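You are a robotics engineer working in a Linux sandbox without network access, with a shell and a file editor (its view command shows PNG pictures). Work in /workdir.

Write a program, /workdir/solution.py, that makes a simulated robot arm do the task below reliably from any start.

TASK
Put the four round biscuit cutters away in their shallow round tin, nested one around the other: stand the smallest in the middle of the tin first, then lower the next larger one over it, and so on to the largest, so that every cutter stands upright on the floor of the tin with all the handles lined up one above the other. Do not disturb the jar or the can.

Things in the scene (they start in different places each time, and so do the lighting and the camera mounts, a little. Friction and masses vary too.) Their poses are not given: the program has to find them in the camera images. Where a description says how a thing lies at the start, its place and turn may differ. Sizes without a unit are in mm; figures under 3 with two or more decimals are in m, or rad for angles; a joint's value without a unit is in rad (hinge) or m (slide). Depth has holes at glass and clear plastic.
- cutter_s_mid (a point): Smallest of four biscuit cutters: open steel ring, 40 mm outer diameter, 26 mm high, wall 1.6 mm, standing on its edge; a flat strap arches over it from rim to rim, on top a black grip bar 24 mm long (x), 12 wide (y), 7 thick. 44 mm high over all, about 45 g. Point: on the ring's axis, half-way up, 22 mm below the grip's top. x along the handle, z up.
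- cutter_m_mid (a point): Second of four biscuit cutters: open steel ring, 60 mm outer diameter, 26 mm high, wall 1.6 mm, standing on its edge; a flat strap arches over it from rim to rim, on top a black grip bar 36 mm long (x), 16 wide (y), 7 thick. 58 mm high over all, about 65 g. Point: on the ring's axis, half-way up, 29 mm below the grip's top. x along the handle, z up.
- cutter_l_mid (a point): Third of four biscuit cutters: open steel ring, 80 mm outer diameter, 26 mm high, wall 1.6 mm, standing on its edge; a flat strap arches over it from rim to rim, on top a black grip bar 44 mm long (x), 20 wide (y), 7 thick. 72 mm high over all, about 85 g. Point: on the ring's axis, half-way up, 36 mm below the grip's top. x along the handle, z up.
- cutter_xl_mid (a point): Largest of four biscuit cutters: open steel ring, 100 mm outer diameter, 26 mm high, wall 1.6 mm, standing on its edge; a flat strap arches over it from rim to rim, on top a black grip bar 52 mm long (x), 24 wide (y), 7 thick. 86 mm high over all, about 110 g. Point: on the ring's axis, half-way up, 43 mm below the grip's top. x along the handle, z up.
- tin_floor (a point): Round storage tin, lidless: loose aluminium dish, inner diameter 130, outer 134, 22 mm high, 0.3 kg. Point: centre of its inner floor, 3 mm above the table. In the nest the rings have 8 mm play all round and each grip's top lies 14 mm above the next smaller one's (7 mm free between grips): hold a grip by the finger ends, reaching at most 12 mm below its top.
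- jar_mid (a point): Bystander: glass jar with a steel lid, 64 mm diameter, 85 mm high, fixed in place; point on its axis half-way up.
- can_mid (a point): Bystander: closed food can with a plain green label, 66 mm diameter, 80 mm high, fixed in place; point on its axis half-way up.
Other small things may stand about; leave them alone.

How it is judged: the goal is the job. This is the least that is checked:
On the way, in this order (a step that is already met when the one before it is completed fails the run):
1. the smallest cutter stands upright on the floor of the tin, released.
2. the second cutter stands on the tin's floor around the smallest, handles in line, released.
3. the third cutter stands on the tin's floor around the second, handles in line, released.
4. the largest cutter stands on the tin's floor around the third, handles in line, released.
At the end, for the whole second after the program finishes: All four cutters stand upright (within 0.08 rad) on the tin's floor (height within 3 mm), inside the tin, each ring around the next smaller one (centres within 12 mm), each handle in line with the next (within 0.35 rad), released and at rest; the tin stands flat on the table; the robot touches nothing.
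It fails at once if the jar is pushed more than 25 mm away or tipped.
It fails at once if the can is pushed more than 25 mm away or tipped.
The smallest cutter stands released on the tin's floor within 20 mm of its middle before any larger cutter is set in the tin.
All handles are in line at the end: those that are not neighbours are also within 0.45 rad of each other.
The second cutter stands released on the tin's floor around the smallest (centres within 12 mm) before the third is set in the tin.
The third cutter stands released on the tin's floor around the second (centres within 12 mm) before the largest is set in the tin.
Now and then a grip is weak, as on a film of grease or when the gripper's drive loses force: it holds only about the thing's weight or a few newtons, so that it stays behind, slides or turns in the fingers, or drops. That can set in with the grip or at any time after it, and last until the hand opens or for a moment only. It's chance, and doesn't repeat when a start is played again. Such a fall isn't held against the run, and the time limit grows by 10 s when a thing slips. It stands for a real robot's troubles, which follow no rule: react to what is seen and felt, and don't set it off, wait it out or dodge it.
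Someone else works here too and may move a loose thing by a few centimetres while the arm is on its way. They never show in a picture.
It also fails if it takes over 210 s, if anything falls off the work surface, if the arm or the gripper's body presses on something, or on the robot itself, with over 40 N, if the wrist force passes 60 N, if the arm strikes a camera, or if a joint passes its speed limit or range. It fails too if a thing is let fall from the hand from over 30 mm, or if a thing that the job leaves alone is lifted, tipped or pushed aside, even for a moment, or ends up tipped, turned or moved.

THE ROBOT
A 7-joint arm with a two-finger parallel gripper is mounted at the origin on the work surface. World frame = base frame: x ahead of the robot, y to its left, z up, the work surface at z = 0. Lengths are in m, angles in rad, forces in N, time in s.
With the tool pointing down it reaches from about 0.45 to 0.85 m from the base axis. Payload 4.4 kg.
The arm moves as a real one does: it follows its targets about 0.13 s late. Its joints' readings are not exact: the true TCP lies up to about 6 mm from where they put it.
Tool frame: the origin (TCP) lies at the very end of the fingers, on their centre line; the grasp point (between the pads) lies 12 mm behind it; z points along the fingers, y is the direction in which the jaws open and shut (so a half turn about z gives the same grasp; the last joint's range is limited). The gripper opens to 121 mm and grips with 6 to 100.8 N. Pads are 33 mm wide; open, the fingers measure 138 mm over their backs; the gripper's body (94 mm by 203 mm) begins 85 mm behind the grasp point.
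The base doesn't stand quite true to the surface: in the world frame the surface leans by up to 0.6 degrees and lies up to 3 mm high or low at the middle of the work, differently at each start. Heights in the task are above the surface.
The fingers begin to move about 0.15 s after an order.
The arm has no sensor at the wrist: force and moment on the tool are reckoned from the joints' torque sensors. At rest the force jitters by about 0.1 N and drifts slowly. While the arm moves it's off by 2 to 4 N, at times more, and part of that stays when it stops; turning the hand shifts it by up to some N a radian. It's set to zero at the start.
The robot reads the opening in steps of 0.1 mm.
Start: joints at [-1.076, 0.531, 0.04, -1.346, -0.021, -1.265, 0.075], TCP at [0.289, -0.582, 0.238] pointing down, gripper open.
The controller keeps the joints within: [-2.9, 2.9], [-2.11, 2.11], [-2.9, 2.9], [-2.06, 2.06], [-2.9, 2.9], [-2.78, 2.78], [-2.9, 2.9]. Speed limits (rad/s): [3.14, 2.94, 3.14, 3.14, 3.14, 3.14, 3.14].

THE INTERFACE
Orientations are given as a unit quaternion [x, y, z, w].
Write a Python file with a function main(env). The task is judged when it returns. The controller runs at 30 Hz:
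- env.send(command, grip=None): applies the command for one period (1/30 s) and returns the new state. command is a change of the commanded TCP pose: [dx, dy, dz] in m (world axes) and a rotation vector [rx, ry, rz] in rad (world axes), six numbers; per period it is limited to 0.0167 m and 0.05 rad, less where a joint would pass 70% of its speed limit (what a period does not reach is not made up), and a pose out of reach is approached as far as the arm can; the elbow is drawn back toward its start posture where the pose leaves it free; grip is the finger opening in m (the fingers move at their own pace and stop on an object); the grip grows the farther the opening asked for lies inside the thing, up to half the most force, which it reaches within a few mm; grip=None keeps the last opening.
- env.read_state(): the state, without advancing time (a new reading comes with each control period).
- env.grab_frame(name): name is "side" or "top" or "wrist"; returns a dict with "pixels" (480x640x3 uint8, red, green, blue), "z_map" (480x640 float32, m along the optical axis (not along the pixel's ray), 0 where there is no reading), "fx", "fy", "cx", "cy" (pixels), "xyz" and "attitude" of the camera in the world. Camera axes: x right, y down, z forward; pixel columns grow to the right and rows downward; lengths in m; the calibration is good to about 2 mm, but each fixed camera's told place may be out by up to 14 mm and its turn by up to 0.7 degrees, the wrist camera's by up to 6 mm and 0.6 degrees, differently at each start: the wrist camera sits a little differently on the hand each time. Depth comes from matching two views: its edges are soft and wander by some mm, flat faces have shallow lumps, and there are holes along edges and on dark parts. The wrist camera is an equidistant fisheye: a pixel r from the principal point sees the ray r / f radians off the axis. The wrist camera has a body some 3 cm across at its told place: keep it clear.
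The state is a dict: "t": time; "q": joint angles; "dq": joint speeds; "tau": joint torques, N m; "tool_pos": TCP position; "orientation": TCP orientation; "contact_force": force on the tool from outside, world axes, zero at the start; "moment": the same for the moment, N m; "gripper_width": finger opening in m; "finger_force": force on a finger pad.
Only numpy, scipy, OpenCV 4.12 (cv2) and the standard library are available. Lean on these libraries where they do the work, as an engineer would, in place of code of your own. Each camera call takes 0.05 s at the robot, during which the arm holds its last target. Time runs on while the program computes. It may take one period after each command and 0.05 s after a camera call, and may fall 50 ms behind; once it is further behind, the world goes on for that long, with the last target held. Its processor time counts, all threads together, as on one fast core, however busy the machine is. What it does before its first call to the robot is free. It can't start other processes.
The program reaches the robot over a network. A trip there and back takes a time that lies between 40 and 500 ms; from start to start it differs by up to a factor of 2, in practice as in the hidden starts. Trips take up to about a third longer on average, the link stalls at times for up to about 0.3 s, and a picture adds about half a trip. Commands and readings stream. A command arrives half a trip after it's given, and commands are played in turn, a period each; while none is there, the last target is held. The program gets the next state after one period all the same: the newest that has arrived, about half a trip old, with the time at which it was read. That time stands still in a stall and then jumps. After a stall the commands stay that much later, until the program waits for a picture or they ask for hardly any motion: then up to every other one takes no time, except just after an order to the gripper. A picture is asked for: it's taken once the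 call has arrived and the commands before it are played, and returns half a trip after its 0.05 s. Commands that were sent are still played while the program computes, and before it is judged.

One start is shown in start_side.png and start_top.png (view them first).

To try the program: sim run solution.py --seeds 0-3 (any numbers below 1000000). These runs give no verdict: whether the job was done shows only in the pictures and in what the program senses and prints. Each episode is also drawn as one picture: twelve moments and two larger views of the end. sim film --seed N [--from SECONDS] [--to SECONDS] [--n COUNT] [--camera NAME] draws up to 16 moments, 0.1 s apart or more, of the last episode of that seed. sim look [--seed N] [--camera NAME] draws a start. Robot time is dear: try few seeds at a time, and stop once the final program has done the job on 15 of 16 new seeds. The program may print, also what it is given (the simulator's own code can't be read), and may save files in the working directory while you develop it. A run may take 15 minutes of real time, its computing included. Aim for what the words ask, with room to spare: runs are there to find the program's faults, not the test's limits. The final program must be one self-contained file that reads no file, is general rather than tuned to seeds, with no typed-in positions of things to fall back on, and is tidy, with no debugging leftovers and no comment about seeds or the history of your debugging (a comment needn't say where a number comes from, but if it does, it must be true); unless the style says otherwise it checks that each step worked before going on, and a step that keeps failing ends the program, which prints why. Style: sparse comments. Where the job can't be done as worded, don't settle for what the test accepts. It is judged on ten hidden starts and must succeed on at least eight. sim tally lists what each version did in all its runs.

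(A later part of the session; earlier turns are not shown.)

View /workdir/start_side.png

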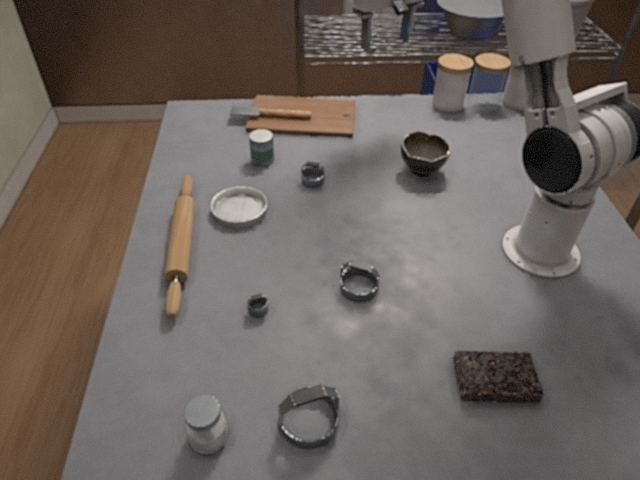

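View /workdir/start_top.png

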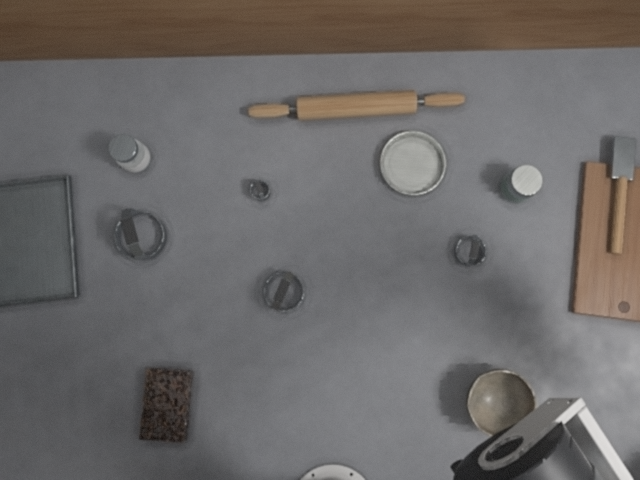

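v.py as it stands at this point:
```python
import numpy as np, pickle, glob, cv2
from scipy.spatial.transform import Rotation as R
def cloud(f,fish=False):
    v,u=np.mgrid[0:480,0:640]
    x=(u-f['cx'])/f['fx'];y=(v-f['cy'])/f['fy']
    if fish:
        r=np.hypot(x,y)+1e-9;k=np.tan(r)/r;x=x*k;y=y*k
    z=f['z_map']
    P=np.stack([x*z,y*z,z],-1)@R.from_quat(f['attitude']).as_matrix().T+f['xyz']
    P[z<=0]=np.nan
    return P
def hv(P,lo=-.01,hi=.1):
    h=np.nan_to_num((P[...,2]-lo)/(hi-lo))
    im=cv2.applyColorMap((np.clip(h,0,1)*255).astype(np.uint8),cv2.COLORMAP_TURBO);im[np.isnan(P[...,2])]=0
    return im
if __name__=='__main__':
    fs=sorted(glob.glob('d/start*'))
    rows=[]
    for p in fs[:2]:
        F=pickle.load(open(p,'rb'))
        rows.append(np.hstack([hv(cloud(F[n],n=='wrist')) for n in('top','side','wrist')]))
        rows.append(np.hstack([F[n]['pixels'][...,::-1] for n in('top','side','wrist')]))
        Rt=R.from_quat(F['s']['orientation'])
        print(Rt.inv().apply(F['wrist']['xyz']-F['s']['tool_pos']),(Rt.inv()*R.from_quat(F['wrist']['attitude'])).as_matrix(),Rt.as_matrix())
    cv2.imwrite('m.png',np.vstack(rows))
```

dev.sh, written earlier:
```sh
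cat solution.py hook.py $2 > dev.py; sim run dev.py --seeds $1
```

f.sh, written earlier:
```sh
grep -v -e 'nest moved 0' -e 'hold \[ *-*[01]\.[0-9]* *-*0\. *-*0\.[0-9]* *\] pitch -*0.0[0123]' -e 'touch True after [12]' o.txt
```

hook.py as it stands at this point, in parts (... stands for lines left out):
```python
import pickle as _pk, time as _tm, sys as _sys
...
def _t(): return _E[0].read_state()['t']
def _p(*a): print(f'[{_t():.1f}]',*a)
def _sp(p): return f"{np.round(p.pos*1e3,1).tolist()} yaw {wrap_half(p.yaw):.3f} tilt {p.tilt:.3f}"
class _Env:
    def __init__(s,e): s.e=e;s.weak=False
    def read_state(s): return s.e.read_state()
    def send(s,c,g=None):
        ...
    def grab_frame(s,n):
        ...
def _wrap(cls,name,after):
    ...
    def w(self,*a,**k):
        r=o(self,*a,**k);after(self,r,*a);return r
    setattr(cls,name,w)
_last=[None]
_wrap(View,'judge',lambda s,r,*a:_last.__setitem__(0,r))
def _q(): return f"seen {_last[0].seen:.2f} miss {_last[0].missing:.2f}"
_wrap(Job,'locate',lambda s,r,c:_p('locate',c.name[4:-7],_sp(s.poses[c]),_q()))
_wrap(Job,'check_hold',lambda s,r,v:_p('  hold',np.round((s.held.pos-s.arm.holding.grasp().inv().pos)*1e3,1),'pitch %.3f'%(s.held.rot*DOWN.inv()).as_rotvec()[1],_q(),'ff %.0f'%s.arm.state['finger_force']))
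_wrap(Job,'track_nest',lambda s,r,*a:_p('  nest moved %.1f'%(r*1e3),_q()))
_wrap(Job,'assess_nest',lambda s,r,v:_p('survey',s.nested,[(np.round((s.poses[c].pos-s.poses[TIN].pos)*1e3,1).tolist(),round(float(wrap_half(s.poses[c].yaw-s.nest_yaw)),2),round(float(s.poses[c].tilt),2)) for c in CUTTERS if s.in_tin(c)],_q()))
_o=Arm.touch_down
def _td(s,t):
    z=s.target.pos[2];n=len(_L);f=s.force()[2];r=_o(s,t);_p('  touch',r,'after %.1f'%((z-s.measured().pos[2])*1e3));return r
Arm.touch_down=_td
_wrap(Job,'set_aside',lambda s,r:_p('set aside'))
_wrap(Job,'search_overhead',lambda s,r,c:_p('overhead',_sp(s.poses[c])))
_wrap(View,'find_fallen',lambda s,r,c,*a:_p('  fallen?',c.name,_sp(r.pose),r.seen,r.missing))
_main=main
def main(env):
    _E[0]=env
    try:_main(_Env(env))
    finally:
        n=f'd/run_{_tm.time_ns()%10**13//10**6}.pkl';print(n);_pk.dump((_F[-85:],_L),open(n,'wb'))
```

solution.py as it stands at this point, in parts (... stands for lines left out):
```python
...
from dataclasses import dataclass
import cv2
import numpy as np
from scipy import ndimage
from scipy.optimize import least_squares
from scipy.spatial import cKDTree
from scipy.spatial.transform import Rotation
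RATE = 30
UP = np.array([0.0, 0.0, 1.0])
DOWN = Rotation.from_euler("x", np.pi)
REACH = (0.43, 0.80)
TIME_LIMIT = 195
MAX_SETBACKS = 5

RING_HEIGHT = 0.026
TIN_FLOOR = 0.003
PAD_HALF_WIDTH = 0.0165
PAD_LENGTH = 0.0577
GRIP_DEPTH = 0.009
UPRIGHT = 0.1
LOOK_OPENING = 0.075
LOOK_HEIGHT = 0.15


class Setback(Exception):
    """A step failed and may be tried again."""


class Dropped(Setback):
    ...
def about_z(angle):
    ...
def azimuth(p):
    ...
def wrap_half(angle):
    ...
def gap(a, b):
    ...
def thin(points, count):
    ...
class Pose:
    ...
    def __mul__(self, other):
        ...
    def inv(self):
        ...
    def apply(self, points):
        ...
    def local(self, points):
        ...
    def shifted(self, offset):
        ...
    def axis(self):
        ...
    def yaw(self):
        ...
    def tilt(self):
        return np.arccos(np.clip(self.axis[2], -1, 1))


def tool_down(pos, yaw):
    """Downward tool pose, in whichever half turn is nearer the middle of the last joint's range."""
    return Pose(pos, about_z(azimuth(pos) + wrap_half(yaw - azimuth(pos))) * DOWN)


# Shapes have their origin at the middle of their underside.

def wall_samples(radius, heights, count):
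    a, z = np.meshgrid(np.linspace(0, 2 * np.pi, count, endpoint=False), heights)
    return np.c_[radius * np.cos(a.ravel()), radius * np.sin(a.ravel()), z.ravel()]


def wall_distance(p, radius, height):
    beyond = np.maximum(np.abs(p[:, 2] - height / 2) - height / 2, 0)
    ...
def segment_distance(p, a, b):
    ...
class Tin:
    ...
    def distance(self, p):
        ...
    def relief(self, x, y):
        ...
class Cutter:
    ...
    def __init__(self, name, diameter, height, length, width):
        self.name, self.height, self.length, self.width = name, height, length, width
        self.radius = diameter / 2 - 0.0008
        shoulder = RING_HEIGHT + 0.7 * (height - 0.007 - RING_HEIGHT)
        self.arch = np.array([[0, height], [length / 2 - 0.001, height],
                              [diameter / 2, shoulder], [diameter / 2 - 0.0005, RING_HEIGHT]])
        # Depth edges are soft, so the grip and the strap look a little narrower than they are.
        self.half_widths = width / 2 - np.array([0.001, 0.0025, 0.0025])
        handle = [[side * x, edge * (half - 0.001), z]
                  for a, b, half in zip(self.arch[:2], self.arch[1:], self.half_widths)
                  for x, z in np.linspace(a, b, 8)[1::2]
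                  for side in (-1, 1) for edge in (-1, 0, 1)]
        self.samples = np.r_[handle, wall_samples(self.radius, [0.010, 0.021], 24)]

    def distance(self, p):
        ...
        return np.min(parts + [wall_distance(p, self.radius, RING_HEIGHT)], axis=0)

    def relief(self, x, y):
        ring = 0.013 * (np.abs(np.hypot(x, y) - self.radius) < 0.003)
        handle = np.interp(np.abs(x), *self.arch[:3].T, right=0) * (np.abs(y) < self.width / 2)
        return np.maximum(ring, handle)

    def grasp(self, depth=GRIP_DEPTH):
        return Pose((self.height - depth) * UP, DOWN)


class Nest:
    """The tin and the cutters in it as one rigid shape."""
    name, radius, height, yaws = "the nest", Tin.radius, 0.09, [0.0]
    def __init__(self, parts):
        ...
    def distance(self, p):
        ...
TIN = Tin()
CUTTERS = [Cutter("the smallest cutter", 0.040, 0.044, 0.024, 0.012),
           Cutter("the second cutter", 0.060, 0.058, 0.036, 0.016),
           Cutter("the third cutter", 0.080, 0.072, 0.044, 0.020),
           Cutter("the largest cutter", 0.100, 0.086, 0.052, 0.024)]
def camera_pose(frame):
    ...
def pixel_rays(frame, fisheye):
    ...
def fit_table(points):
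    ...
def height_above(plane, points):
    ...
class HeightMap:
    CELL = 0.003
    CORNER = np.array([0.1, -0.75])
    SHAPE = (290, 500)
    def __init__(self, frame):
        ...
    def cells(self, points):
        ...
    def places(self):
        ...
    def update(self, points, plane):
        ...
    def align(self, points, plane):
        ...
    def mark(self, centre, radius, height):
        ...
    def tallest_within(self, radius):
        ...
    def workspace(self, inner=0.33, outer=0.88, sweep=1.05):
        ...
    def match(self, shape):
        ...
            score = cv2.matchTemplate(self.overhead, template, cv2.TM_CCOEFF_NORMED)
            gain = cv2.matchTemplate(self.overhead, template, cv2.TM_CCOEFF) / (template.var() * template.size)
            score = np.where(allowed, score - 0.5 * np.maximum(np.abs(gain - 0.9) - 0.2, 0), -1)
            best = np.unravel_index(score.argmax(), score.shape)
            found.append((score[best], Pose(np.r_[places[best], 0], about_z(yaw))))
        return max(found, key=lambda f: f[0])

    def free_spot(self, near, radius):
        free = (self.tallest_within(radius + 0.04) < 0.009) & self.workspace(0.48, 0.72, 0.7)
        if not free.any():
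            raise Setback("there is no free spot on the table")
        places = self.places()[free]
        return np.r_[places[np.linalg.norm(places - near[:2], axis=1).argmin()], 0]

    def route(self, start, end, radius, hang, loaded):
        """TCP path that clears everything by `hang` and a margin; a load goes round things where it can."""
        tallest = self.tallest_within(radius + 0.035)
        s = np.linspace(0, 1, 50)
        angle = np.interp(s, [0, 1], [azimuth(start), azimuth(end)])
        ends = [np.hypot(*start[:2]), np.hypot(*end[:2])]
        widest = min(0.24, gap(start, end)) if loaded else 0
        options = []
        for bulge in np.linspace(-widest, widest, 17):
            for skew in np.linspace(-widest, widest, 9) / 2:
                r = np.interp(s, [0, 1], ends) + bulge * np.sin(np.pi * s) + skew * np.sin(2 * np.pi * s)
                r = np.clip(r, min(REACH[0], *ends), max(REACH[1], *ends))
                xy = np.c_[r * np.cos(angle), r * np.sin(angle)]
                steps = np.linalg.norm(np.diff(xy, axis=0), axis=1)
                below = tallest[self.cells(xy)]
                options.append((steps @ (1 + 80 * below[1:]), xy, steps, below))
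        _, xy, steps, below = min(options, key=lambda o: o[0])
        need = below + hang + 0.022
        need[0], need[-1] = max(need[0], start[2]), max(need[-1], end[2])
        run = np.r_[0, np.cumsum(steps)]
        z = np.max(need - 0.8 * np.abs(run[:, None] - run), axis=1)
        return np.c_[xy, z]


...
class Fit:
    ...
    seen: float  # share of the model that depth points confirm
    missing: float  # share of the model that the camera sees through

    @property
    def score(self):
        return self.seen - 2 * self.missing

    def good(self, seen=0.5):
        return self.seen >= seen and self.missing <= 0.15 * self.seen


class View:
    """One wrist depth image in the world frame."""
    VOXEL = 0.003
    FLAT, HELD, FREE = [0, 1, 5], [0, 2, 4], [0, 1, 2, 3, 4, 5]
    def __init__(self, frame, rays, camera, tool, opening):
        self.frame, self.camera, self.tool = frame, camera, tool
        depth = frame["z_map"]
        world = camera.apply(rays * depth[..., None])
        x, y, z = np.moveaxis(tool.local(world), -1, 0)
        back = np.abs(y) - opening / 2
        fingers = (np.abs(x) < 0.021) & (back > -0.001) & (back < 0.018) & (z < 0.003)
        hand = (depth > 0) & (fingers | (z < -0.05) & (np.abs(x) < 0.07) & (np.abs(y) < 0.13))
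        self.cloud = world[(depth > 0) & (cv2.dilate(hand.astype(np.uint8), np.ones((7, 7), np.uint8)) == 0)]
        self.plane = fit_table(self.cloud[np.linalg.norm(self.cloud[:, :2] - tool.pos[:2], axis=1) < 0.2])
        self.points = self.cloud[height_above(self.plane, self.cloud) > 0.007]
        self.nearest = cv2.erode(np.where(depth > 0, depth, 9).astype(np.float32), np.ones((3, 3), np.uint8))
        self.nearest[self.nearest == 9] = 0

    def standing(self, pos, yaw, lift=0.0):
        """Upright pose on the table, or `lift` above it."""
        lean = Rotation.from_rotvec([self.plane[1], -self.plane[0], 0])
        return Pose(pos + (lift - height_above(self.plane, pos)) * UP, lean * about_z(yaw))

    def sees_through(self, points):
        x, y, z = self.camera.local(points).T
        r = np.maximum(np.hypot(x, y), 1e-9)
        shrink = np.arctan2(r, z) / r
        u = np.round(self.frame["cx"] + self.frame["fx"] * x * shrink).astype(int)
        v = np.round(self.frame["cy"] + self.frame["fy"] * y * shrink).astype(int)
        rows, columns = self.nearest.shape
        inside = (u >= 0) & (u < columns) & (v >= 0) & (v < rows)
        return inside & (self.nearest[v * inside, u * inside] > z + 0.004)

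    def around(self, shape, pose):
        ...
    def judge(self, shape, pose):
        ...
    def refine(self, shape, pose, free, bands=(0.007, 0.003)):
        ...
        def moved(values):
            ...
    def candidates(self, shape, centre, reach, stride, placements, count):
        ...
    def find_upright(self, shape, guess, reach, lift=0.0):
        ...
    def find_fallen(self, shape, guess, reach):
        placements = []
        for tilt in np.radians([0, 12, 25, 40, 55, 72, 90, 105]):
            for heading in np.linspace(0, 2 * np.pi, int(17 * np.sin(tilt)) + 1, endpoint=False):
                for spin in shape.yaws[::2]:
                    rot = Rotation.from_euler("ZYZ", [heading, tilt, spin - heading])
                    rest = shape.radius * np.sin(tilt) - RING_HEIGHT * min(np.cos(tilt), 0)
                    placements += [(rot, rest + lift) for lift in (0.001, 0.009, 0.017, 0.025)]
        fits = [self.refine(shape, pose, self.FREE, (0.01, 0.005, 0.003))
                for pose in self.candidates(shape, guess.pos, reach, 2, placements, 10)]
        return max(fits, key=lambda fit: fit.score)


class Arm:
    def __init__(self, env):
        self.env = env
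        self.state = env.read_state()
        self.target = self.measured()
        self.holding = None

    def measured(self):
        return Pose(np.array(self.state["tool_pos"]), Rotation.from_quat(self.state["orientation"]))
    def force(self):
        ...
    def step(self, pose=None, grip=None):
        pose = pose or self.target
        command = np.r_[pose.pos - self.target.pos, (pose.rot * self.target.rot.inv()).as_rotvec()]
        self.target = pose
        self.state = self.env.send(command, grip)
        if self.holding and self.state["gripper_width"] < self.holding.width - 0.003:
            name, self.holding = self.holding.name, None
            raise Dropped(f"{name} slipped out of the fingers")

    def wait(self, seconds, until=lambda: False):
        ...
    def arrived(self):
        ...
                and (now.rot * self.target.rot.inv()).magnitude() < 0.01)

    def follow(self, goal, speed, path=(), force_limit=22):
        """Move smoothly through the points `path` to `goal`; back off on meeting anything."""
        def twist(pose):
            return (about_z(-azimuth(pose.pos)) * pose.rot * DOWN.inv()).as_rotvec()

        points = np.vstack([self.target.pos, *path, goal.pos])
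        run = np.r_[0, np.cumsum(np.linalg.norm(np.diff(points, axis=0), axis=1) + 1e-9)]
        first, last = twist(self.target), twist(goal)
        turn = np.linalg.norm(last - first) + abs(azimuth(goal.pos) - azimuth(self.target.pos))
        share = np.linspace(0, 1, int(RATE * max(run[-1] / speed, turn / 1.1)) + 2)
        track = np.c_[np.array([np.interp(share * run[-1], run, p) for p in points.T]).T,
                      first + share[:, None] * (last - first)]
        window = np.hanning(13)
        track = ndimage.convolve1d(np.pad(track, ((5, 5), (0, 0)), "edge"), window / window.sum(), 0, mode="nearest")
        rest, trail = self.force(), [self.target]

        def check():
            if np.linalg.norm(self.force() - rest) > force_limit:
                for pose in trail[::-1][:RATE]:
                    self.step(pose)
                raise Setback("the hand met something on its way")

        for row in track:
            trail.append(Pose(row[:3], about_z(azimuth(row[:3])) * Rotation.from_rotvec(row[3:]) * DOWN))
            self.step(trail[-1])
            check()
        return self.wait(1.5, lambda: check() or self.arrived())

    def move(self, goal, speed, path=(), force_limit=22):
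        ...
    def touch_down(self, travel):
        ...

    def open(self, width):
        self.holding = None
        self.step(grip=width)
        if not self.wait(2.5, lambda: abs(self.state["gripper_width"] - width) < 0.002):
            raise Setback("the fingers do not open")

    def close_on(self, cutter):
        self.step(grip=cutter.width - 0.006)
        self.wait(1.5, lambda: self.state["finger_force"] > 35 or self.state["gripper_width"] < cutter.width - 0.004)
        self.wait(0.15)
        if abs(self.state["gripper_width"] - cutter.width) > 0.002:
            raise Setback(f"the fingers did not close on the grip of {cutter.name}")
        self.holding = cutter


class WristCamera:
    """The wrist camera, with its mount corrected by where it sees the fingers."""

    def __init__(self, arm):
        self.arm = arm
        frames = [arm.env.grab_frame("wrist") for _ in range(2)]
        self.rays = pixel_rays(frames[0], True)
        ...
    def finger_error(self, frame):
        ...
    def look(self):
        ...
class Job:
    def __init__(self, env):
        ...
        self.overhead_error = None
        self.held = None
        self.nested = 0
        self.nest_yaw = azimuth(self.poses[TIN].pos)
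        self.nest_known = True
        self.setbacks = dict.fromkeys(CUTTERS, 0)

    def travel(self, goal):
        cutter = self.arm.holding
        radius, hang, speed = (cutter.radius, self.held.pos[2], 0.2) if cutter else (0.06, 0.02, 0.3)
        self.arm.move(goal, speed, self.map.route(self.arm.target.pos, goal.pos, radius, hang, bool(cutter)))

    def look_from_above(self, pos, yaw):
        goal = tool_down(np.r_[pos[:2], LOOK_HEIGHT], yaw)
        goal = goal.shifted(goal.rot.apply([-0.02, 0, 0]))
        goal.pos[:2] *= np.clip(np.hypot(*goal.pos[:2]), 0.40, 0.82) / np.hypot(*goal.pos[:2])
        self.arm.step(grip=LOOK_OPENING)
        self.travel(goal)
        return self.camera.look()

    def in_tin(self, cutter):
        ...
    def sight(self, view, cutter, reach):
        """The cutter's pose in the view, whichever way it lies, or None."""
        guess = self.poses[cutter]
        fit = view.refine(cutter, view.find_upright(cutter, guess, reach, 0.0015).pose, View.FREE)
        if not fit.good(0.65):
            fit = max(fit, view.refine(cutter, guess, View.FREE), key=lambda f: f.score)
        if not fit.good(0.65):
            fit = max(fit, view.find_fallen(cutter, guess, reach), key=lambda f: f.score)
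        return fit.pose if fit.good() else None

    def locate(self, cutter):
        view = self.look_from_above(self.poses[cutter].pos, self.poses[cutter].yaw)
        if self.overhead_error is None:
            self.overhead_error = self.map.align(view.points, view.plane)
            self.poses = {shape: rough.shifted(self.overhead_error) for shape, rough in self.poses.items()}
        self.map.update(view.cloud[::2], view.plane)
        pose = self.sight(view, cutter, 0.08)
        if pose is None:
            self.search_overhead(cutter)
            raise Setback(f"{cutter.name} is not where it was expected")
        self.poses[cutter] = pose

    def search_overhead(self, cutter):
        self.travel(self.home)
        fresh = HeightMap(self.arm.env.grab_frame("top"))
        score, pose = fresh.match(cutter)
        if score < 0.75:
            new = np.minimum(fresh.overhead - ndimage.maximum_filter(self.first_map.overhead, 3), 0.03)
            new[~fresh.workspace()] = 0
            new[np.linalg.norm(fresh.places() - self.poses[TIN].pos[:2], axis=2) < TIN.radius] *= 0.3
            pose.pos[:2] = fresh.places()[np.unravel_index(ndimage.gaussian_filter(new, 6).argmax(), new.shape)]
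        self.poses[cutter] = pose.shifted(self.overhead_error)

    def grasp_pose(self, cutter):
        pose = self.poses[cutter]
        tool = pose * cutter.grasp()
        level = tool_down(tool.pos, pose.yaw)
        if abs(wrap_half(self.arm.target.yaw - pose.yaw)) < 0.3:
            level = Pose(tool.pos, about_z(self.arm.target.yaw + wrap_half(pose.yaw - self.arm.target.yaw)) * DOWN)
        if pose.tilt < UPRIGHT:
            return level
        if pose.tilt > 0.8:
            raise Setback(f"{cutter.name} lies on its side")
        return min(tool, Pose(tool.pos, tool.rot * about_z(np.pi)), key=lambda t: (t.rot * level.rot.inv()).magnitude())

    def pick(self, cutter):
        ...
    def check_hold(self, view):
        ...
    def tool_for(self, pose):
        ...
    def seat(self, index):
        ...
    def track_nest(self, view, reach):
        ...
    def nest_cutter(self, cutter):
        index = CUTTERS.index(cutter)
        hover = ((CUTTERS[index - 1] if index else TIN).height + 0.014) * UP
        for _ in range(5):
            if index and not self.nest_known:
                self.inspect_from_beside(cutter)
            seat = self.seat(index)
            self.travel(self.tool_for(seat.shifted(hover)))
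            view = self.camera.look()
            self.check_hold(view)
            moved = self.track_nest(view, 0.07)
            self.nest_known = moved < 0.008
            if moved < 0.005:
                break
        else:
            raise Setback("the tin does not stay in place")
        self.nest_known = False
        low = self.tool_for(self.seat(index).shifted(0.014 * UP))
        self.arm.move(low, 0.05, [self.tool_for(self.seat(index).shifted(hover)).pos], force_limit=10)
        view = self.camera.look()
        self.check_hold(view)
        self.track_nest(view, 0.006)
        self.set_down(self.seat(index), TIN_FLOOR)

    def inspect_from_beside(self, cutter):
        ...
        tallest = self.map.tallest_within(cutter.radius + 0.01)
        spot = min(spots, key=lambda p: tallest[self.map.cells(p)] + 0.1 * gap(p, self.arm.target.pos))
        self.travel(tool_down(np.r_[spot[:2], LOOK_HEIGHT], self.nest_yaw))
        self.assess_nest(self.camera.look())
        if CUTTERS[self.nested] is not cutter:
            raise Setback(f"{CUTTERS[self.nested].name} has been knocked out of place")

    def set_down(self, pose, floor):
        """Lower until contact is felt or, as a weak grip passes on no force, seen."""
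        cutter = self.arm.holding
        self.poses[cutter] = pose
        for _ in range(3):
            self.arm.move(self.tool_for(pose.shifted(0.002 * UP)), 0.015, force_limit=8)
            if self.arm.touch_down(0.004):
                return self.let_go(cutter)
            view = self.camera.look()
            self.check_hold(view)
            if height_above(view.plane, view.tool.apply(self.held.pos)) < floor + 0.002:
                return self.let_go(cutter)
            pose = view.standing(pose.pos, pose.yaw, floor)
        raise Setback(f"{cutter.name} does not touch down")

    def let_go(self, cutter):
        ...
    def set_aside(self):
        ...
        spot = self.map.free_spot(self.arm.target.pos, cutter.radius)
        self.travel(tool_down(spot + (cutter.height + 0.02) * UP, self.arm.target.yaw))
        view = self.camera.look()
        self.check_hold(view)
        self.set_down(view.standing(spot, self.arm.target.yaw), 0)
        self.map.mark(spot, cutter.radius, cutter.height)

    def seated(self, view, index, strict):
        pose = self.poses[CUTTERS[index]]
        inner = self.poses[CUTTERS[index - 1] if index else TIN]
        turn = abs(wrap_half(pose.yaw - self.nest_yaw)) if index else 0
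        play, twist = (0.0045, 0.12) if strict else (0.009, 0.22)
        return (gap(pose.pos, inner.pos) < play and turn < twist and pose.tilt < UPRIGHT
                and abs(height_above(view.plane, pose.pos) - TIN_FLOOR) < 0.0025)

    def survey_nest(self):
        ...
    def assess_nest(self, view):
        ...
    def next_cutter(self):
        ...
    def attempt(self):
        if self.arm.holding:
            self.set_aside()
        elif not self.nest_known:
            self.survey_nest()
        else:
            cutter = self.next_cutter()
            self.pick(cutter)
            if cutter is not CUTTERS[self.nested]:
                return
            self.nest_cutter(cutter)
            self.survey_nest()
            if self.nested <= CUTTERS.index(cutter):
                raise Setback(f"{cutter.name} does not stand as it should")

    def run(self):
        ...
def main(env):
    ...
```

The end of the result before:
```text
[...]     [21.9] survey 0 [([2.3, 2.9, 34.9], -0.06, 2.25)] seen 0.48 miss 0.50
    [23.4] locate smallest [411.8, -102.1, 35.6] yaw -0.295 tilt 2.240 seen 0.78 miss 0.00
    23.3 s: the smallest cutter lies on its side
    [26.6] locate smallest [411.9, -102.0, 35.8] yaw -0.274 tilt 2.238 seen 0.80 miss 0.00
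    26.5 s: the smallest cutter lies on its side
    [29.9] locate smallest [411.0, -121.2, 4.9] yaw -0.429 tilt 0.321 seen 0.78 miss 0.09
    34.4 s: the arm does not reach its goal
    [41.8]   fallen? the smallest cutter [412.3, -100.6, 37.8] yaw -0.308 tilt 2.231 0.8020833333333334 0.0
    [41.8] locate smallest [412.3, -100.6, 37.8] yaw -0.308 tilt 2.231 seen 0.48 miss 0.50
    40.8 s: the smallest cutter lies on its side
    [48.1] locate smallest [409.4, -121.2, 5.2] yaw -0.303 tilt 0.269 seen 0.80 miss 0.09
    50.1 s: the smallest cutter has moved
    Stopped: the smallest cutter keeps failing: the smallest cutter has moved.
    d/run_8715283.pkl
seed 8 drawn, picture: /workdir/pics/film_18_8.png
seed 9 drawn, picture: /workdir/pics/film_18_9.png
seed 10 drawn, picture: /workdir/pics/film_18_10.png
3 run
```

```bash
cd /workdir; cat > show.py <<'E'
import pickle,sys,numpy as np,cv2
from v import cloud,hv
def load(p):
    F,L=pickle.load(open(p,'rb'))
    return [(n,w,dict(f,pixels=cv2.imdecode(f['pixels'],1)[...,::-1],z_map=f['z_map'].astype(np.float32)/1e4),s) for n,w,f,s in F],L
def near(F,t): return min([x for x in F if x[0]=='wrist'],key=lambda x:abs(x[3]['t']-t))
if __name__=='__main__':
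    T=[]
    for a in sys.argv[1:]:
        p,t=a.split(':');n,w,f,s=near(load(f'd/run_{p}.pkl')[0],float(t));print(a,w,s['t'])
        T.append(cv2.resize(np.vstack([f['pixels'][120:320,200:440,::-1],hv(cloud(f,True),-.005,.1)[120:320,200:440]]),None,fx=2,fy=2,interpolation=cv2.INTER_CUBIC))
    cv2.imwrite('m.png',np.hstack(T))
E
python3 show.py 8693806:26 8790414:45 8790414:62 8715283:29
```

View /workdir/m.png

```text
8693806:26 look_from_above 26.325
8790414:45 look_from_above 44.9333
8790414:62 look_from_above 62.7
8715283:29 look_from_above 29.75
```

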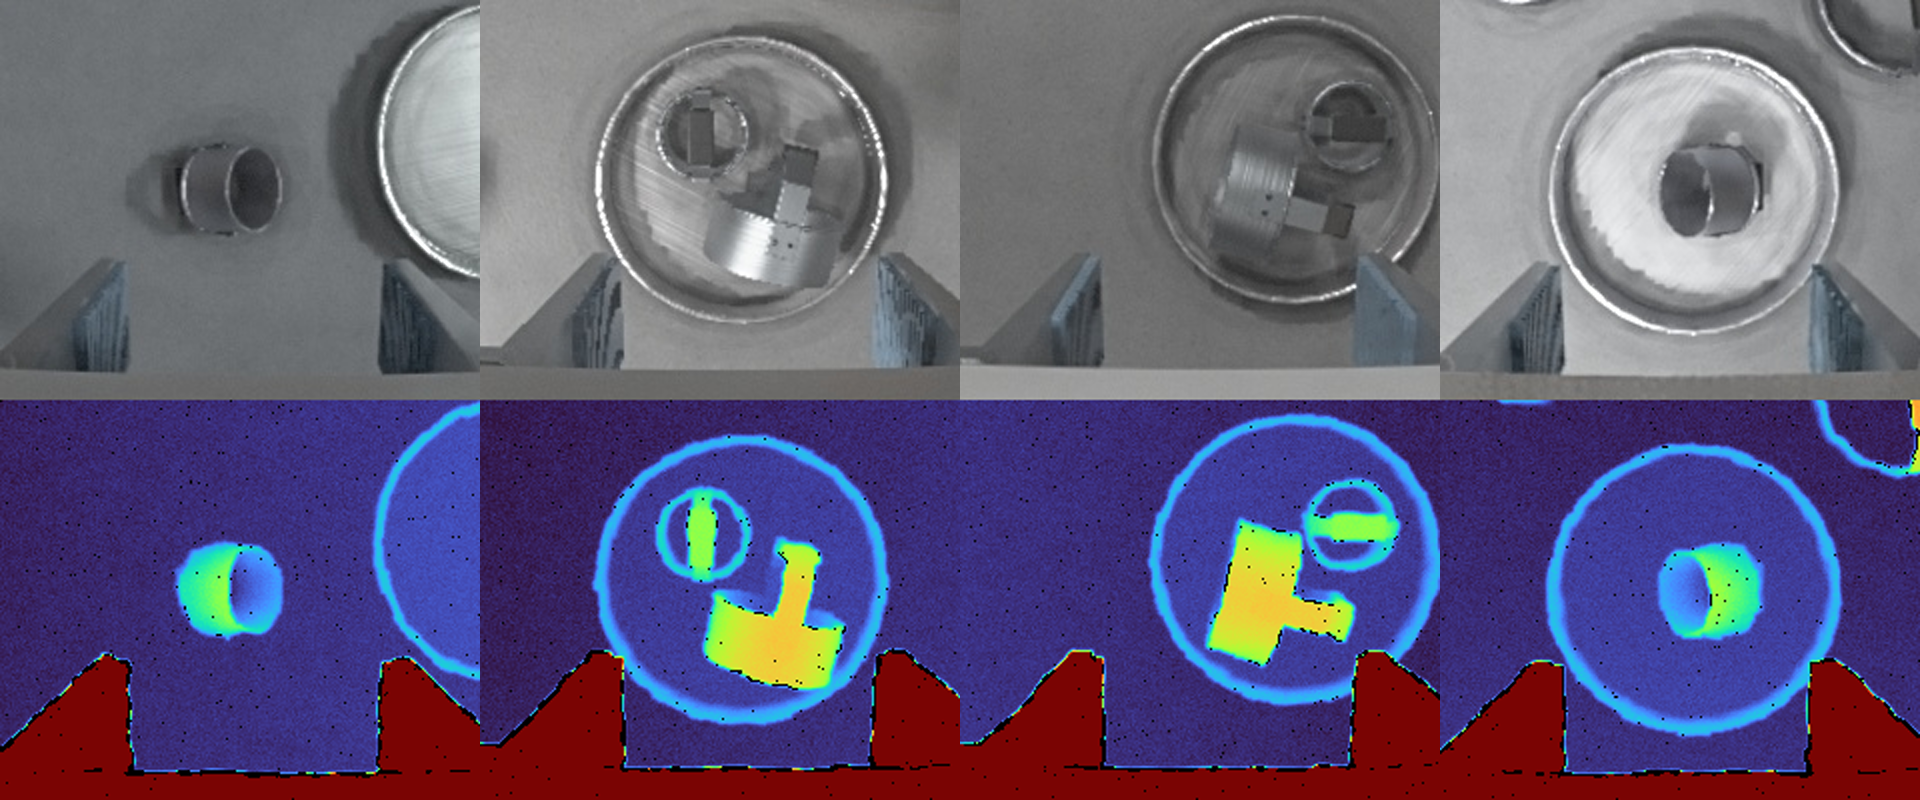

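```bash
cd /workdir; python3 - <<'E'
s=open('solution.py').read()
def rep(a,b):
    global s
    assert s.count(a)==1,a
    s=s.replace(a,b)
def between(a,b,new):
    global s
    i=s.index(a);j=s.index(b,i);s=s[:i]+new+s[j:]
rep("UPRIGHT = 0.1\n","UPRIGHT = 0.1\nMAX_LEAN = 0.85\n")
rep('''        return np.arccos(np.clip(self.axis[2], -1, 1))
''','''        return np.arccos(np.clip(self.axis[2], -1, 1))

    @property
    def hinge(self):
        """Level axis about which a turn by `tilt` stands the pose upright."""
        return about_z(azimuth(self.axis)).apply([0, -1, 0])
''')
rep('''

# Shapes have''','''

def twist(tool):
    """Rotation vector of the tool, counted from pointing down with x away from the base."""
    return (about_z(-azimuth(tool.pos)) * tool.rot * DOWN.inv()).as_rotvec()


def within_reach(tool):
    outward = tool.axis @ about_z(azimuth(tool.pos)).apply([1, 0, 0])
    return 0.42 < gap(tool.pos, 0.3 * tool.axis) < 0.82 and outward < 0.45 and abs(twist(tool)[2]) < 2


def box_points(low, high, spacing):
    edges = [np.linspace(a, b, int((b - a) / spacing) + 2) for a, b in zip(low, high)]
    return np.stack(np.meshgrid(*edges), -1).reshape(-1, 3)


def hand_points(opening):
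    """Fingers, then body, camera and wrist with a margin, in the tool frame."""
    finger = box_points([-PAD_HALF_WIDTH, opening / 2, -0.08], [PAD_HALF_WIDTH, opening / 2 + 0.01, 0], 0.005)
    return np.vstack([finger, finger * [1, -1, 1],
                      box_points([-0.052, -0.11, -0.2], [0.052, 0.11, -0.09], 0.015),
                      box_points([-0.065, -0.065, -0.35], [0.09, 0.065, -0.185], 0.025)])


# Shapes have''')
rep('''        self.samples = np.r_[handle, wall_samples(self.radius, [0.010, 0.021], 24)]
''','''        self.samples = np.r_[handle, wall_samples(self.radius, [0.010, 0.021], 24)]
        self.outline = np.r_[handle, wall_samples(diameter / 2, [0, RING_HEIGHT], 36)]
''')
rep("self.name, self.height, self.length, self.width = name, height, length, width","self.name, self.diameter, self.height, self.width = name, diameter, height, width")
rep('''    def grasp(self, depth=GRIP_DEPTH):
        return Pose((self.height - depth) * UP, DOWN)''','''    def hanging(self, pitch=0.0):
        """Pose in the tool frame when held by the grip."""
        rot = Rotation.from_euler("y", pitch) * DOWN
        return Pose(-rot.apply((self.height - GRIP_DEPTH) * UP), rot)''')
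between("    def free_spot(","    def route(",'''    def free_spots(self, near, radius):
        free = (self.tallest_within(radius + 0.04) < 0.009) & self.workspace(0.48, 0.72, 0.7)
        places = self.places()[::5, ::5][free[::5, ::5]]
        return places[np.argsort(np.linalg.norm(places - near[:2], axis=1))]

    def clears(self, points):
        below = ndimage.maximum_filter(self.heights, 3)[self.cells(points)]
        return np.all((points[:, 2] > below + 0.002) | (below < 0.006))

''')
rep("self.seen - 2 * self.missing","self.seen - 3 * self.missing")
rep("def good(self, seen=0.5):\n        return self.seen >= seen and self.missing <= 0.15 * self.seen",
    "def good(self, seen, leeway=0.15):\n        return self.seen >= seen and self.missing <= leeway * self.seen")
rep('''        world = camera.apply(rays * depth[..., None])
        x, y, z = np.moveaxis(tool.local(world), -1, 0)''','''        self.world = camera.apply(rays * depth[..., None])
        x, y, z = np.moveaxis(tool.local(self.world), -1, 0)''')
rep('''        self.cloud = world[(depth > 0) & (cv2.dilate(hand.astype(np.uint8), np.ones((7, 7), np.uint8)) == 0)]
''','''        self.valid = (depth > 0) & ~ndimage.maximum_filter(hand, 7)
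        self.cloud = self.world[self.valid]
''')
rep('''    def sees_through(''','''    def cloud_without(self, shape, pose):
        own = self.valid & (height_above(self.plane, self.world) > 0.007)
        own[own] = shape.distance(pose.local(self.world[own])) < 0.004
        return self.world[self.valid & ~ndimage.maximum_filter(own, 7)]

    def sees_through(''')
rep("[0, 12, 25, 40, 55, 72, 90, 105]","[0, 12, 25, 40, 55, 72, 90, 108, 126, 144]")
rep('''        self.holding = None

    def measured''','''        self.holding = None
        self.held_width = 0.0

    def measured''')
rep('self.holding.width - 0.003','self.held_width - 0.003')
between('''        def twist(pose):''','''        points = np.vstack([self.target''','')
between("    def close_on(","class WristCamera",'''    def close_on(self, cutter, width):
        self.step(grip=width - 0.006)
        self.wait(1.5, lambda: self.state["finger_force"] > 35 or self.state["gripper_width"] < width - 0.004)
        self.wait(0.15)
        if abs(self.state["gripper_width"] - width) > 0.0025:
            raise Setback(f"the fingers did not close properly on {cutter.name}")
        self.holding, self.held_width = cutter, width


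''')
between("    def travel(","    def look_from_above",'''    def hang(self, rot):
        """How far the fingers and what they hold reach below the TCP with the tool turned by `rot`."""
        points = np.array([[x, 0, 0] for x in (-PAD_HALF_WIDTH, PAD_HALF_WIDTH)])
        if self.arm.holding:
            points = np.r_[points, self.held.apply(self.arm.holding.outline)]
        return -rot.apply(points)[:, 2].min()

    def travel(self, goal):
        start, cutter = self.arm.target, self.arm.holding
        hang = max(self.hang(start.rot), self.hang(goal.rot), 0.02)
        radius = cutter.radius if cutter else 0.06
        if min(start.tilt, goal.tilt) < np.pi - 0.3:
            radius = 0.17
        self.arm.move(goal, 0.2 if cutter else 0.3, self.map.route(start.pos, goal.pos, radius, hang, bool(cutter)))

''')
between("        fit = view.refine(cutter, view.find_upright","    def locate",'''        fits = [view.refine(cutter, view.find_upright(cutter, guess, reach, 0.0015).pose, View.FREE)]
        if not fits[0].good(0.8, 0.03):
            fits.append(view.refine(cutter, guess, View.FREE))
        if not any(fit.good(0.55, 0.03) for fit in fits):
            fits.append(view.find_fallen(cutter, guess, reach))
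        best = max(fits, key=lambda fit: fit.score)
        return best.pose if best.good(0.4) else None

''')
between("    def locate","    def search_overhead",'''    def locate(self, cutter):
        """Find the cutter with the wrist camera and take it off the map of obstacles."""
        guess = self.poses[cutter]
        view = self.look_from_above(guess.pos, guess.yaw if guess.tilt < MAX_LEAN else azimuth(guess.pos))
        if self.overhead_error is None:
            self.overhead_error = self.map.align(view.points, view.plane)
            self.poses = {shape: rough.shifted(self.overhead_error) for shape, rough in self.poses.items()}
        pose = self.sight(view, cutter, 0.08)
        if pose is None:
            self.map.update(view.cloud, view.plane)
            self.search_overhead(cutter)
            raise Setback(f"{cutter.name} is not where it was expected")
        self.poses[cutter] = pose
        self.map.mark(pose.apply(cutter.height / 2 * UP), cutter.radius + 0.02, 0)
        self.map.update(view.cloud_without(cutter, pose), view.plane)
        return view

''')
between("    def grasp_pose(","    def seat(",'''    def hand_fits(self, tool, opening):
        return within_reach(tool) and self.map.clears(tool.apply(hand_points(opening)))

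    def grip_grasp(self, cutter):
        """Tool pose for taking the cutter by its grip, or None if it leans too far for that."""
        pose = self.poses[cutter]
        level = tool_down(pose.apply((cutter.height - GRIP_DEPTH) * UP), pose.yaw)
        if abs(wrap_half(level.yaw - self.arm.target.yaw)) < 0.3:
            level.rot = about_z(self.arm.target.yaw + wrap_half(level.yaw - self.arm.target.yaw)) * DOWN
        if pose.tilt < UPRIGHT:
            return level
        aligned = min((pose.rot * about_z(flip) * DOWN * level.rot.inv() for flip in (0, np.pi)), key=Rotation.magnitude)
        for share in (1, 0.5, 0):
            tool = Pose(level.pos, aligned ** share * level.rot)
            if pose.tilt < MAX_LEAN and (1 - share) * pose.tilt < 0.35 and self.hand_fits(tool, cutter.width + 0.026):
                return tool
        return None

    def pick_by_grip(self, cutter):
        for _ in range(3):
            grasp = self.grip_grasp(cutter)
            above = grasp.shifted(-0.03 * grasp.axis)
            self.arm.move(above, 0.15, [np.r_[above.pos[:2], max(above.pos[2], self.arm.target.pos[2] - 0.03)]])
            fit = self.camera.look().refine(cutter, self.poses[cutter], View.FREE)
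            shift = gap(fit.pose.pos, self.poses[cutter].pos)
            if fit.good(0.35):
                self.poses[cutter] = fit.pose
            if not fit.good(0.35) or self.grip_grasp(cutter) is None:
                raise Setback(f"{cutter.name} has moved")
            if shift < 0.005:
                break
        grasp = self.grip_grasp(cutter)
        self.arm.step(grip=cutter.width + 0.026)
        self.arm.move(grasp, 0.04, force_limit=10)
        self.arm.close_on(cutter, cutter.width)
        self.held = cutter.hanging(-np.arcsin(grasp.rot.inv().apply(self.poses[cutter].axis)[0]))
        on_table = not self.in_tin(cutter) and self.poses[cutter].tilt < UPRIGHT
        self.arm.move(grasp.shifted((0.02 if on_table else cutter.height) * UP), 0.07)
        self.check_hold(self.camera.look())
        if self.held.pos[2] > cutter.height - 0.003:
            raise Setback(f"{cutter.name} has slid to the very ends of the fingers")

    def pick_by_ring(self, cutter, view):
        """Take a toppled cutter across its ring, with the hand leaning so that it can turn it upright."""
        pose = self.poses[cutter]
        middle = pose.apply(RING_HEIGHT / 2 * UP)
        level = tool_down(middle, azimuth(pose.hinge) + np.pi / 2)
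        floor = TIN_FLOOR * self.in_tin(cutter)
        options = []
        for lean in np.linspace(min(MAX_LEAN, pose.tilt / 2), 0, 5):
            rot = Rotation.from_rotvec(-lean * pose.hinge) * level.rot
            for depth, play in ((0.006, 0.018), (0.003, 0.009)):
                tool = Pose(middle + rot.apply(depth * UP), rot)
                spare = height_above(view.plane, tool.pos) - self.hang(rot) - floor
                options.append((tool.shifted(max(0.003 - spare, 0) * UP), cutter.diameter + play))
        grasp, opening = next((option for option in options if self.hand_fits(*option)), (None, None))
        if grasp is None:
            raise Setback(f"there is no room to take hold of {cutter.name} as it lies")
        above = Pose(np.r_[grasp.pos[:2], LOOK_HEIGHT + 0.02], grasp.rot)
        self.arm.step(grip=opening)
        self.travel(above)
        self.arm.move(grasp.shifted(0.025 * UP), 0.1)
        self.arm.move(grasp, 0.025, force_limit=10)
        self.arm.close_on(cutter, cutter.diameter)
        self.held = grasp.inv() * pose
        self.arm.move(above, 0.1)

    def check_hold(self, view):
        """Measure how the cutter hangs in the fingers."""
        cutter = self.arm.holding
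        slid = view.refine(cutter, view.tool * self.held, View.HELD[:2], (0.015, 0.006))
        fit = view.refine(cutter, slid.pose, View.HELD, (0.004, 0.002))
        if not fit.good(0.3):
            raise Setback(f"{cutter.name} does not hang in the fingers as it should")
        self.held = view.tool.inv() * fit.pose
        if self.held.tilt < np.pi - 0.15:
            raise Setback(f"{cutter.name} hangs askew in the fingers")

    def tool_for(self, pose):
        """Tool pose that brings the held cutter upright to `pose`."""
        rot = tool_down(pose.pos, pose.yaw).rot
        slant = self.held.rot * DOWN.inv()
        if slant.magnitude() > 0.05:
            rot = rot * slant.inv()
        return Pose(pose.pos - rot.apply(self.held.pos), rot)

''')
between("    def set_down(","    def seated",'''    def set_down(self, seat):
        """Lower until contact is felt or, as a weak grip passes on no force, seen."""
        cutter = self.arm.holding
        self.poses[cutter] = seat
        for _ in range(3):
            self.arm.move(self.tool_for(seat.shifted(0.002 * UP)), 0.015, force_limit=8)
            if self.arm.touch_down(0.004):
                return
            view = self.camera.look()
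            self.check_hold(view)
            if height_above(view.plane, view.tool.apply(self.held.pos)) < TIN_FLOOR + 0.002:
                return
            seat = view.standing(seat.pos, seat.yaw, TIN_FLOOR)
        raise Setback(f"{cutter.name} does not touch down")

    def let_go(self):
        self.arm.open(min(self.arm.state["gripper_width"] + 0.02, 0.12))
        self.arm.move(self.arm.target.shifted((0.025 if self.arm.target.tilt > np.pi - 0.3 else 0.1) * UP), 0.1)

    def aside_pose(self):
        """Tool pose that rests the held cutter on bare table, as upright as the hand can turn it."""
        level = Pose(np.zeros(3), DOWN) * self.held
        rot = Rotation.from_rotvec(min(level.tilt, MAX_LEAN) * level.hinge) * DOWN
        for spot in self.map.free_spots(self.arm.target.pos, self.arm.holding.radius + 0.02 * level.tilt):
            for turn in (0, 0.75, -0.75, 1.5, -1.5):
                tool = Pose(np.r_[spot, self.hang(rot)], about_z(azimuth(spot) + turn) * rot)
                if self.hand_fits(tool, self.arm.held_width + 0.02):
                    return tool
        raise Setback("there is no free spot on the table")

    def set_aside(self):
        cutter, tool = self.arm.holding, self.aside_pose()
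        self.travel(tool.shifted((0.03 if tool.tilt > np.pi - 0.3 else LOOK_HEIGHT) * UP))
        self.arm.move(tool.shifted(0.03 * UP), 0.1)
        tool = tool.shifted(self.camera.look().standing(tool.pos, 0).pos * UP)
        self.arm.move(tool.shifted(0.007 * UP), 0.02, force_limit=8)
        self.arm.touch_down(0.009)
        self.poses[cutter] = tool * self.held
        self.map.mark(self.poses[cutter].pos, cutter.radius, cutter.height)
        self.let_go()

''')
rep("        self.set_down(self.seat(index), TIN_FLOOR)\n","        self.set_down(self.seat(index))\n        self.let_go()\n")
between("            self.pick(cutter)\n","def main",'''            view = self.locate(cutter)
            if self.in_tin(cutter):
                self.nest_known = False
            if self.grip_grasp(cutter) is None:
                self.pick_by_ring(cutter, view)
                return
            self.pick_by_grip(cutter)
            if cutter is CUTTERS[self.nested]:
                self.nest_cutter(cutter)
                self.survey_nest()
                if self.nested <= CUTTERS.index(cutter):
                    raise Setback(f"{cutter.name} does not stand as it should")

    def recover(self, cutter, setback):
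        print(f"{self.arm.state['t']:.1f} s: {setback}")
        self.setbacks[cutter] += 1
        if self.setbacks[cutter] > MAX_SETBACKS:
            raise Setback(f"{cutter.name} keeps failing: {setback}")
        if isinstance(setback, Dropped):
            self.poses[cutter] = Pose(self.arm.measured().pos * [1, 1, 0], about_z(self.arm.target.yaw))
            if gap(self.poses[cutter].pos, self.poses[TIN].pos) < 0.16:
                self.nest_known = False
        if not self.arm.holding:
            self.let_go()

    def run(self):
        while self.nested < len(CUTTERS):
            if self.arm.state["t"] > TIME_LIMIT:
                raise Setback(f"time ran out with {self.nested} cutters nested")
            cutter = self.arm.holding or self.next_cutter()
            try:
                self.attempt()
            except Setback as setback:
                self.recover(cutter, setback)


''')
open('solution.py','w').write(s)
h=open('hook.py').read()
h=h.replace("s.arm.holding.grasp().inv().pos","s.arm.holding.hanging().pos")
h=h.replace("_main=main","_wrap(Job,'pick_by_ring',lambda s,r,*a:_p('ring pick',_sp(s.arm.target),np.round(s.arm.state['q'],2)))\n_wrap(Job,'aside_pose',lambda s,r:_p('aside',_sp(r),'cutter tilt %.2f'%(r*s.held).tilt))\n_main=main")
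open('hook.py','w').write(h)
E
python3 -c "
from solution import *
p=Pose(np.zeros(3),Rotation.from_euler('ZYZ',[.7,1.2,.3]));print((Rotation.from_rotvec(p.tilt*p.hinge)*p.rot).apply(UP))
h=CUTTERS[1].hanging(.2);print(h.axis,-np.arcsin(h.axis[0]),CUTTERS[1].hanging())"
(echo "DROP_RANGE=(.05,.08)"; cat drop.py) > drop1.py
sh dev.sh 8-10 drop1.py > o.txt; sh f.sh
```

```text
[-1.15022083e-16 -2.52600709e-16  1.00000000e+00]
[-1.98669331e-01 -1.22464680e-16 -9.80066578e-01] 0.2 Pose(pos=array([-0.00000000e+00,  6.00076932e-18,  4.90000000e-02]), rot=Rotation.from_matrix(array([[ 1.0000000e+00,  0.0000000e+00,  0.0000000e+00],
                            [ 0.0000000e+00, -1.0000000e+00, -1.2246468e-16],
                            [ 0.0000000e+00,  1.2246468e-16, -1.0000000e+00]])))
seed 8: ran (42.08 s, 2.84 s of it while the program computed)
  peaks (forces smoothed over 0.04 s; joint_speed as a share of its limit): {'wrist_N': 2.39, 'joint_speed': 0.3}; upsets: ['cutter_s was moved 16 mm at 4.6 s']
  printed:
    [9.0] locate smallest [595.0, 164.0, -2.6] yaw 0.581 tilt 0.019 seen 0.94 miss 0.00
    [15.7] DROP the smallest cutter 0.057
    16.3 s: the smallest cutter slipped out of the fingers
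    [20.3]   fallen? the smallest cutter [430.5, -26.1, -1.9] yaw 0.055 tilt 0.379 0.71875 0.03125
    [20.3] survey 0 [([-28.6, 10.1, -0.6], 0.0, 0.38)] seen 0.65 miss 0.14
    [21.8] locate smallest [430.9, -21.3, -2.4] yaw 0.695 tilt 0.242 seen 0.73 miss 0.02
    21.7 s: there is no room to take hold of the smallest cutter as it lies
    [24.8] survey 0 [([-30.9, 9.6, -0.9], 0.0, 0.24)] seen 0.74 miss 0.02
    [26.8] locate smallest [429.5, -28.9, -1.6] yaw 0.501 tilt 0.334 seen 0.75 miss 0.00
    26.6 s: there is no room to take hold of the smallest cutter as it lies
    [29.8] survey 0 [([-31.2, 6.3, -0.5], 0.0, 0.32)] seen 0.76 miss 0.01
    [31.3] locate smallest [429.0, -29.5, -1.8] yaw 0.423 tilt 0.329 seen 0.76 miss 0.00
    31.3 s: there is no room to take hold of the smallest cutter as it lies
    [34.4] survey 0 [([-31.7, 5.9, -0.4], -0.08, 0.32)] seen 0.77 miss 0.02
    [36.0] locate smallest [426.9, -30.7, -2.0] yaw 0.330 tilt 0.330 seen 0.75 miss 0.00
    35.8 s: there is no room to take hold of the smallest cutter as it lies
    [39.0] survey 0 [([-35.4, 4.0, -0.3], 0.0, 0.37)] seen 0.75 miss 0.01
    [40.6] locate smallest [429.9, -27.5, -1.9] yaw 0.609 tilt 0.277 seen 0.73 miss 0.01
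    40.5 s: there is no room to take hold of the smallest cutter as it lies
    Stopped: the smallest cutter keeps failing: there is no room to take hold of the smallest cutter as it lies.
    d/run_9066571.pkl
seed 9: ran (198.77 s, 14.94 s of it while the program computed)
  peaks (forces smoothed over 0.04 s; joint_speed as a share of its limit): {'wrist_N': 6.95, 'joint_speed': 0.54}; upsets: ['cutter_s was moved 22 mm at 2.7 s']
  printed:
    [7.1] locate smallest [500.3, -295.3, -1.0] yaw 0.476 tilt 0.022 seen 0.93 miss 0.00
    [14.5] DROP the smallest cutter 0.07
    15.1 s: the smallest cutter slipped out of the fingers
    [19.1]   fallen? the smallest cutter [644.3, 84.5, 23.6] yaw 1.240 tilt 1.520 0.6666666666666666 0.15625
    [19.1] survey 0 [([-4.4, -31.0, 10.0], 0.0, 0.0)] seen 0.50 miss 0.27
    [21.4]   fallen? the smallest cutter [669.9, 81.6, 28.8] yaw -0.304 tilt 2.262 0.3958333333333333 0.0
    [28.9] overhead [665.5, 70.5, 0.0] yaw -0.175 tilt 0.000
    28.6 s: the smallest cutter is not where it was expected
    [37.6]   fallen? the smallest cutter [670.8, 82.6, 28.8] yaw -0.194 tilt 2.228 0.7083333333333334 0.0
    [37.6] locate smallest [670.8, 82.6, 28.8] yaw -0.194 tilt 2.228 seen 0.69 miss 0.00
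    [49.2] ring pick [669.5, 76.9, 170.0] yaw 1.360 tilt 2.292 [-0.52  0.67  0.38 -1.56  0.72 -1.08 -1.97]
    [49.2] aside [626.5, 31.5, 17.3] yaw 0.800 tilt 2.292 cutter tilt 0.53
    [57.4]   touch True after 3.9
    [59.5] set aside
    [65.3] locate smallest [637.4, 39.6, -3.0] yaw -0.691 tilt 0.047 seen 0.95 miss 0.00
    [75.1]   nest moved 1.2 seen 0.67 miss 0.00
    [81.4] survey 1 [([-0.3, -0.3, 2.9], 0.01, 0.04)] seen 0.96 miss 0.00
    [84.7] locate second [550.5, 120.2, -3.0] yaw 0.732 tilt 0.011 seen 0.95 miss 0.00
    [90.4] DROP the second cutter 0.076
    90.9 s: the second cutter slipped out of the fingers
    [95.3]   fallen? the second cutter [604.0, 108.6, 13.3] yaw -0.662 tilt 1.577 0.3125 0.125
    [95.3] survey 1 [([-0.5, -0.2, 2.8], 0.01, 0.04), ([-34.9, -26.8, 14.2], 0.02, 0.0)] seen 0.42 miss 0.55
    [98.6]   fallen? the second cutter [692.3, 203.9, 34.5] yaw 0.837 tilt 1.954 0.4583333333333333 0.4895833333333333
    [106.2] overhead [566.5, 100.5, 0.0] yaw -1.047 tilt 0.000
    105.8 s: the second cutter is not where it was expected
    [113.0]   fallen? the second cutter [592.7, 108.3, 39.6] yaw -1.104 tilt 2.173 0.8333333333333334 0.0
    [113.0] locate second [592.7, 108.3, 39.6] yaw -1.104 tilt 2.173 seen 0.77 miss 0.00
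    [124.5] ring pick [585.3, 104.6, 170.0] yaw 0.466 tilt 2.717 [ 0.4   0.37 -0.33 -1.91  0.53 -0.53 -0.76]
    [124.5] aside [551.5, 76.5, 27.6] yaw 0.138 tilt 2.292 cutter tilt 0.90
    [136.4]   touch True after 7.2
    [138.4] set aside
    [141.7]   fallen? the second cutter [514.8, 69.9, 37.8] yaw -1.403 tilt 2.133 0.4270833333333333 0.0
    [141.7] locate second [514.8, 69.9, 37.8] yaw -1.403 tilt 2.133 seen 0.54 miss 0.25
    [148.9] ring pick [505.1, 68.8, 170.0] yaw 0.113 tilt 2.929 [ 0.7   0.41 -0.61 -1.9   0.34 -0.71 -0.21]
    [148.9] aside [506.5, 61.5, 28.5] yaw 0.121 tilt 2.292 cutter tilt 1.07
    [159.8]   touch True after 6.7
    [161.8] set aside
    [166.0]   fallen? the second cutter [499.2, 59.1, 37.7] yaw -1.498 tilt 2.177 0.625 0.010416666666666666
    [166.0] locate second [499.2, 59.1, 37.7] yaw -1.498 tilt 2.177 seen 0.53 miss 0.25
    [173.2] ring pick [489.8, 58.4, 170.0] yaw 0.077 tilt 2.929 [ 0.83  0.48 -0.83 -1.9   0.51 -0.74 -0.33]
    [173.2] aside [491.5, 61.5, 28.7] yaw 0.124 tilt 2.292 cutter tilt 1.11
    [184.7]   touch True after 6.8
    [186.8] set aside
    [190.5]   fallen? the second cutter [485.6, 60.4, 37.6] yaw -1.507 tilt 2.171 0.6458333333333334 0.0
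    [190.5] locate second [485.6, 60.4, 37.6] yaw -1.507 tilt 2.171 seen 0.51 miss 0.21
    196.0 s: the second cutter slipped out of the fingers
    Stopped: time ran out with 1 cutters nested.
    d/run_9508558.pkl
seed 10: ran (155.67 s, 12.57 s of it while the program computed)
  peaks (forces smoothed over 0.04 s; joint_speed as a share of its limit): {'wrist_N': 19.86, 'joint_speed': 0.64}
  printed:
    [9.9] locate smallest [359.8, 327.1, 2.2] yaw -0.544 tilt 0.039 seen 0.96 miss 0.00
    [17.4] DROP the smallest cutter 0.08
    18.1 s: the smallest cutter slipped out of the fingers
    [22.4]   fallen? the smallest cutter [422.9, 6.1, 32.9] yaw -0.242 tilt 2.249 0.6041666666666666 0.010416666666666666
    [22.4] survey 0 [] seen 0.55 miss 0.00
    [24.3] locate smallest [423.0, 5.2, 32.8] yaw -0.382 tilt 2.242 seen 0.70 miss 0.00
    [33.1] ring pick [425.2, 10.4, 170.0] yaw 1.175 tilt 2.292 [ 0.66  0.7  -0.21 -1.73 -0.39 -1.43 -0.52]
    [33.1] aside [476.5, 61.5, 17.5] yaw -1.372 tilt 2.292 cutter tilt 0.54
    [46.2]   touch True after 5.7
    [48.6] set aside
    [51.7] locate smallest [471.0, 81.9, 0.4] yaw 0.213 tilt 0.019 seen 0.97 miss 0.00
    [67.3] survey 1 [([0.4, 0.7, 3.0], 0.02, 0.04)] seen 0.95 miss 0.00
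    [72.3] locate second [546.6, -61.0, -0.9] yaw 0.569 tilt 0.017 seen 0.96 miss 0.00
    [78.3] DROP the second cutter 0.08
    79.0 s: the second cutter slipped out of the fingers
    [83.1]   fallen? the second cutter [522.7, -24.3, 25.9] yaw -1.312 tilt 1.209 0.6458333333333334 0.20833333333333334
    [83.1] survey 1 [([0.6, 0.6, 3.0], 0.02, 0.04), ([46.9, 10.5, 9.3], 0.0, 0.0)] seen 0.58 miss 0.30
    [85.8]   fallen? the second cutter [533.4, -43.2, 28.5] yaw -0.546 tilt 1.256 0.5729166666666666 0.25
    [92.2] overhead [464.5, -223.5, 0.0] yaw -0.175 tilt 0.000
    91.7 s: the second cutter is not where it was expected
    [101.4]   fallen? the second cutter [479.0, -211.9, 14.6] yaw -0.133 tilt 0.199 0.4895833333333333 0.3020833333333333
    [107.3] overhead [482.5, -226.5, 0.0] yaw -0.175 tilt 0.000
    106.8 s: the second cutter is not where it was expected
    [116.2]   fallen? the second cutter [473.7, -211.9, 14.4] yaw -0.098 tilt 0.190 0.5104166666666666 0.3020833333333333
    [122.2] overhead [488.5, -229.5, 0.0] yaw -0.175 tilt 0.000
    121.7 s: the second cutter is not where it was expected
    [132.5]   fallen? the second cutter [477.7, -235.1, 14.3] yaw -0.103 tilt 0.182 0.46875 0.3125
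    [138.6] overhead [485.5, -226.5, 0.0] yaw -0.175 tilt 0.000
    138.1 s: the second cutter is not where it was expected
    [148.1]   fallen? the second cutter [478.9, -211.4, 14.7] yaw -0.112 tilt 0.210 0.46875 0.3125
    [154.2] overhead [485.5, -226.5, 0.0] yaw -0.175 tilt 0.000
    153.6 s: the second cutter is not where it was expected
    Stopped: the second cutter keeps failing: the second cutter is not where it was expected.
    d/run_9329010.pkl
seed 8 drawn, picture: /workdir/pics/film_21_8.png
seed 9 drawn, picture: /workdir/pics/film_21_9.png
seed 10 drawn, picture: /workdir/pics/film_21_10.png
3 run
```

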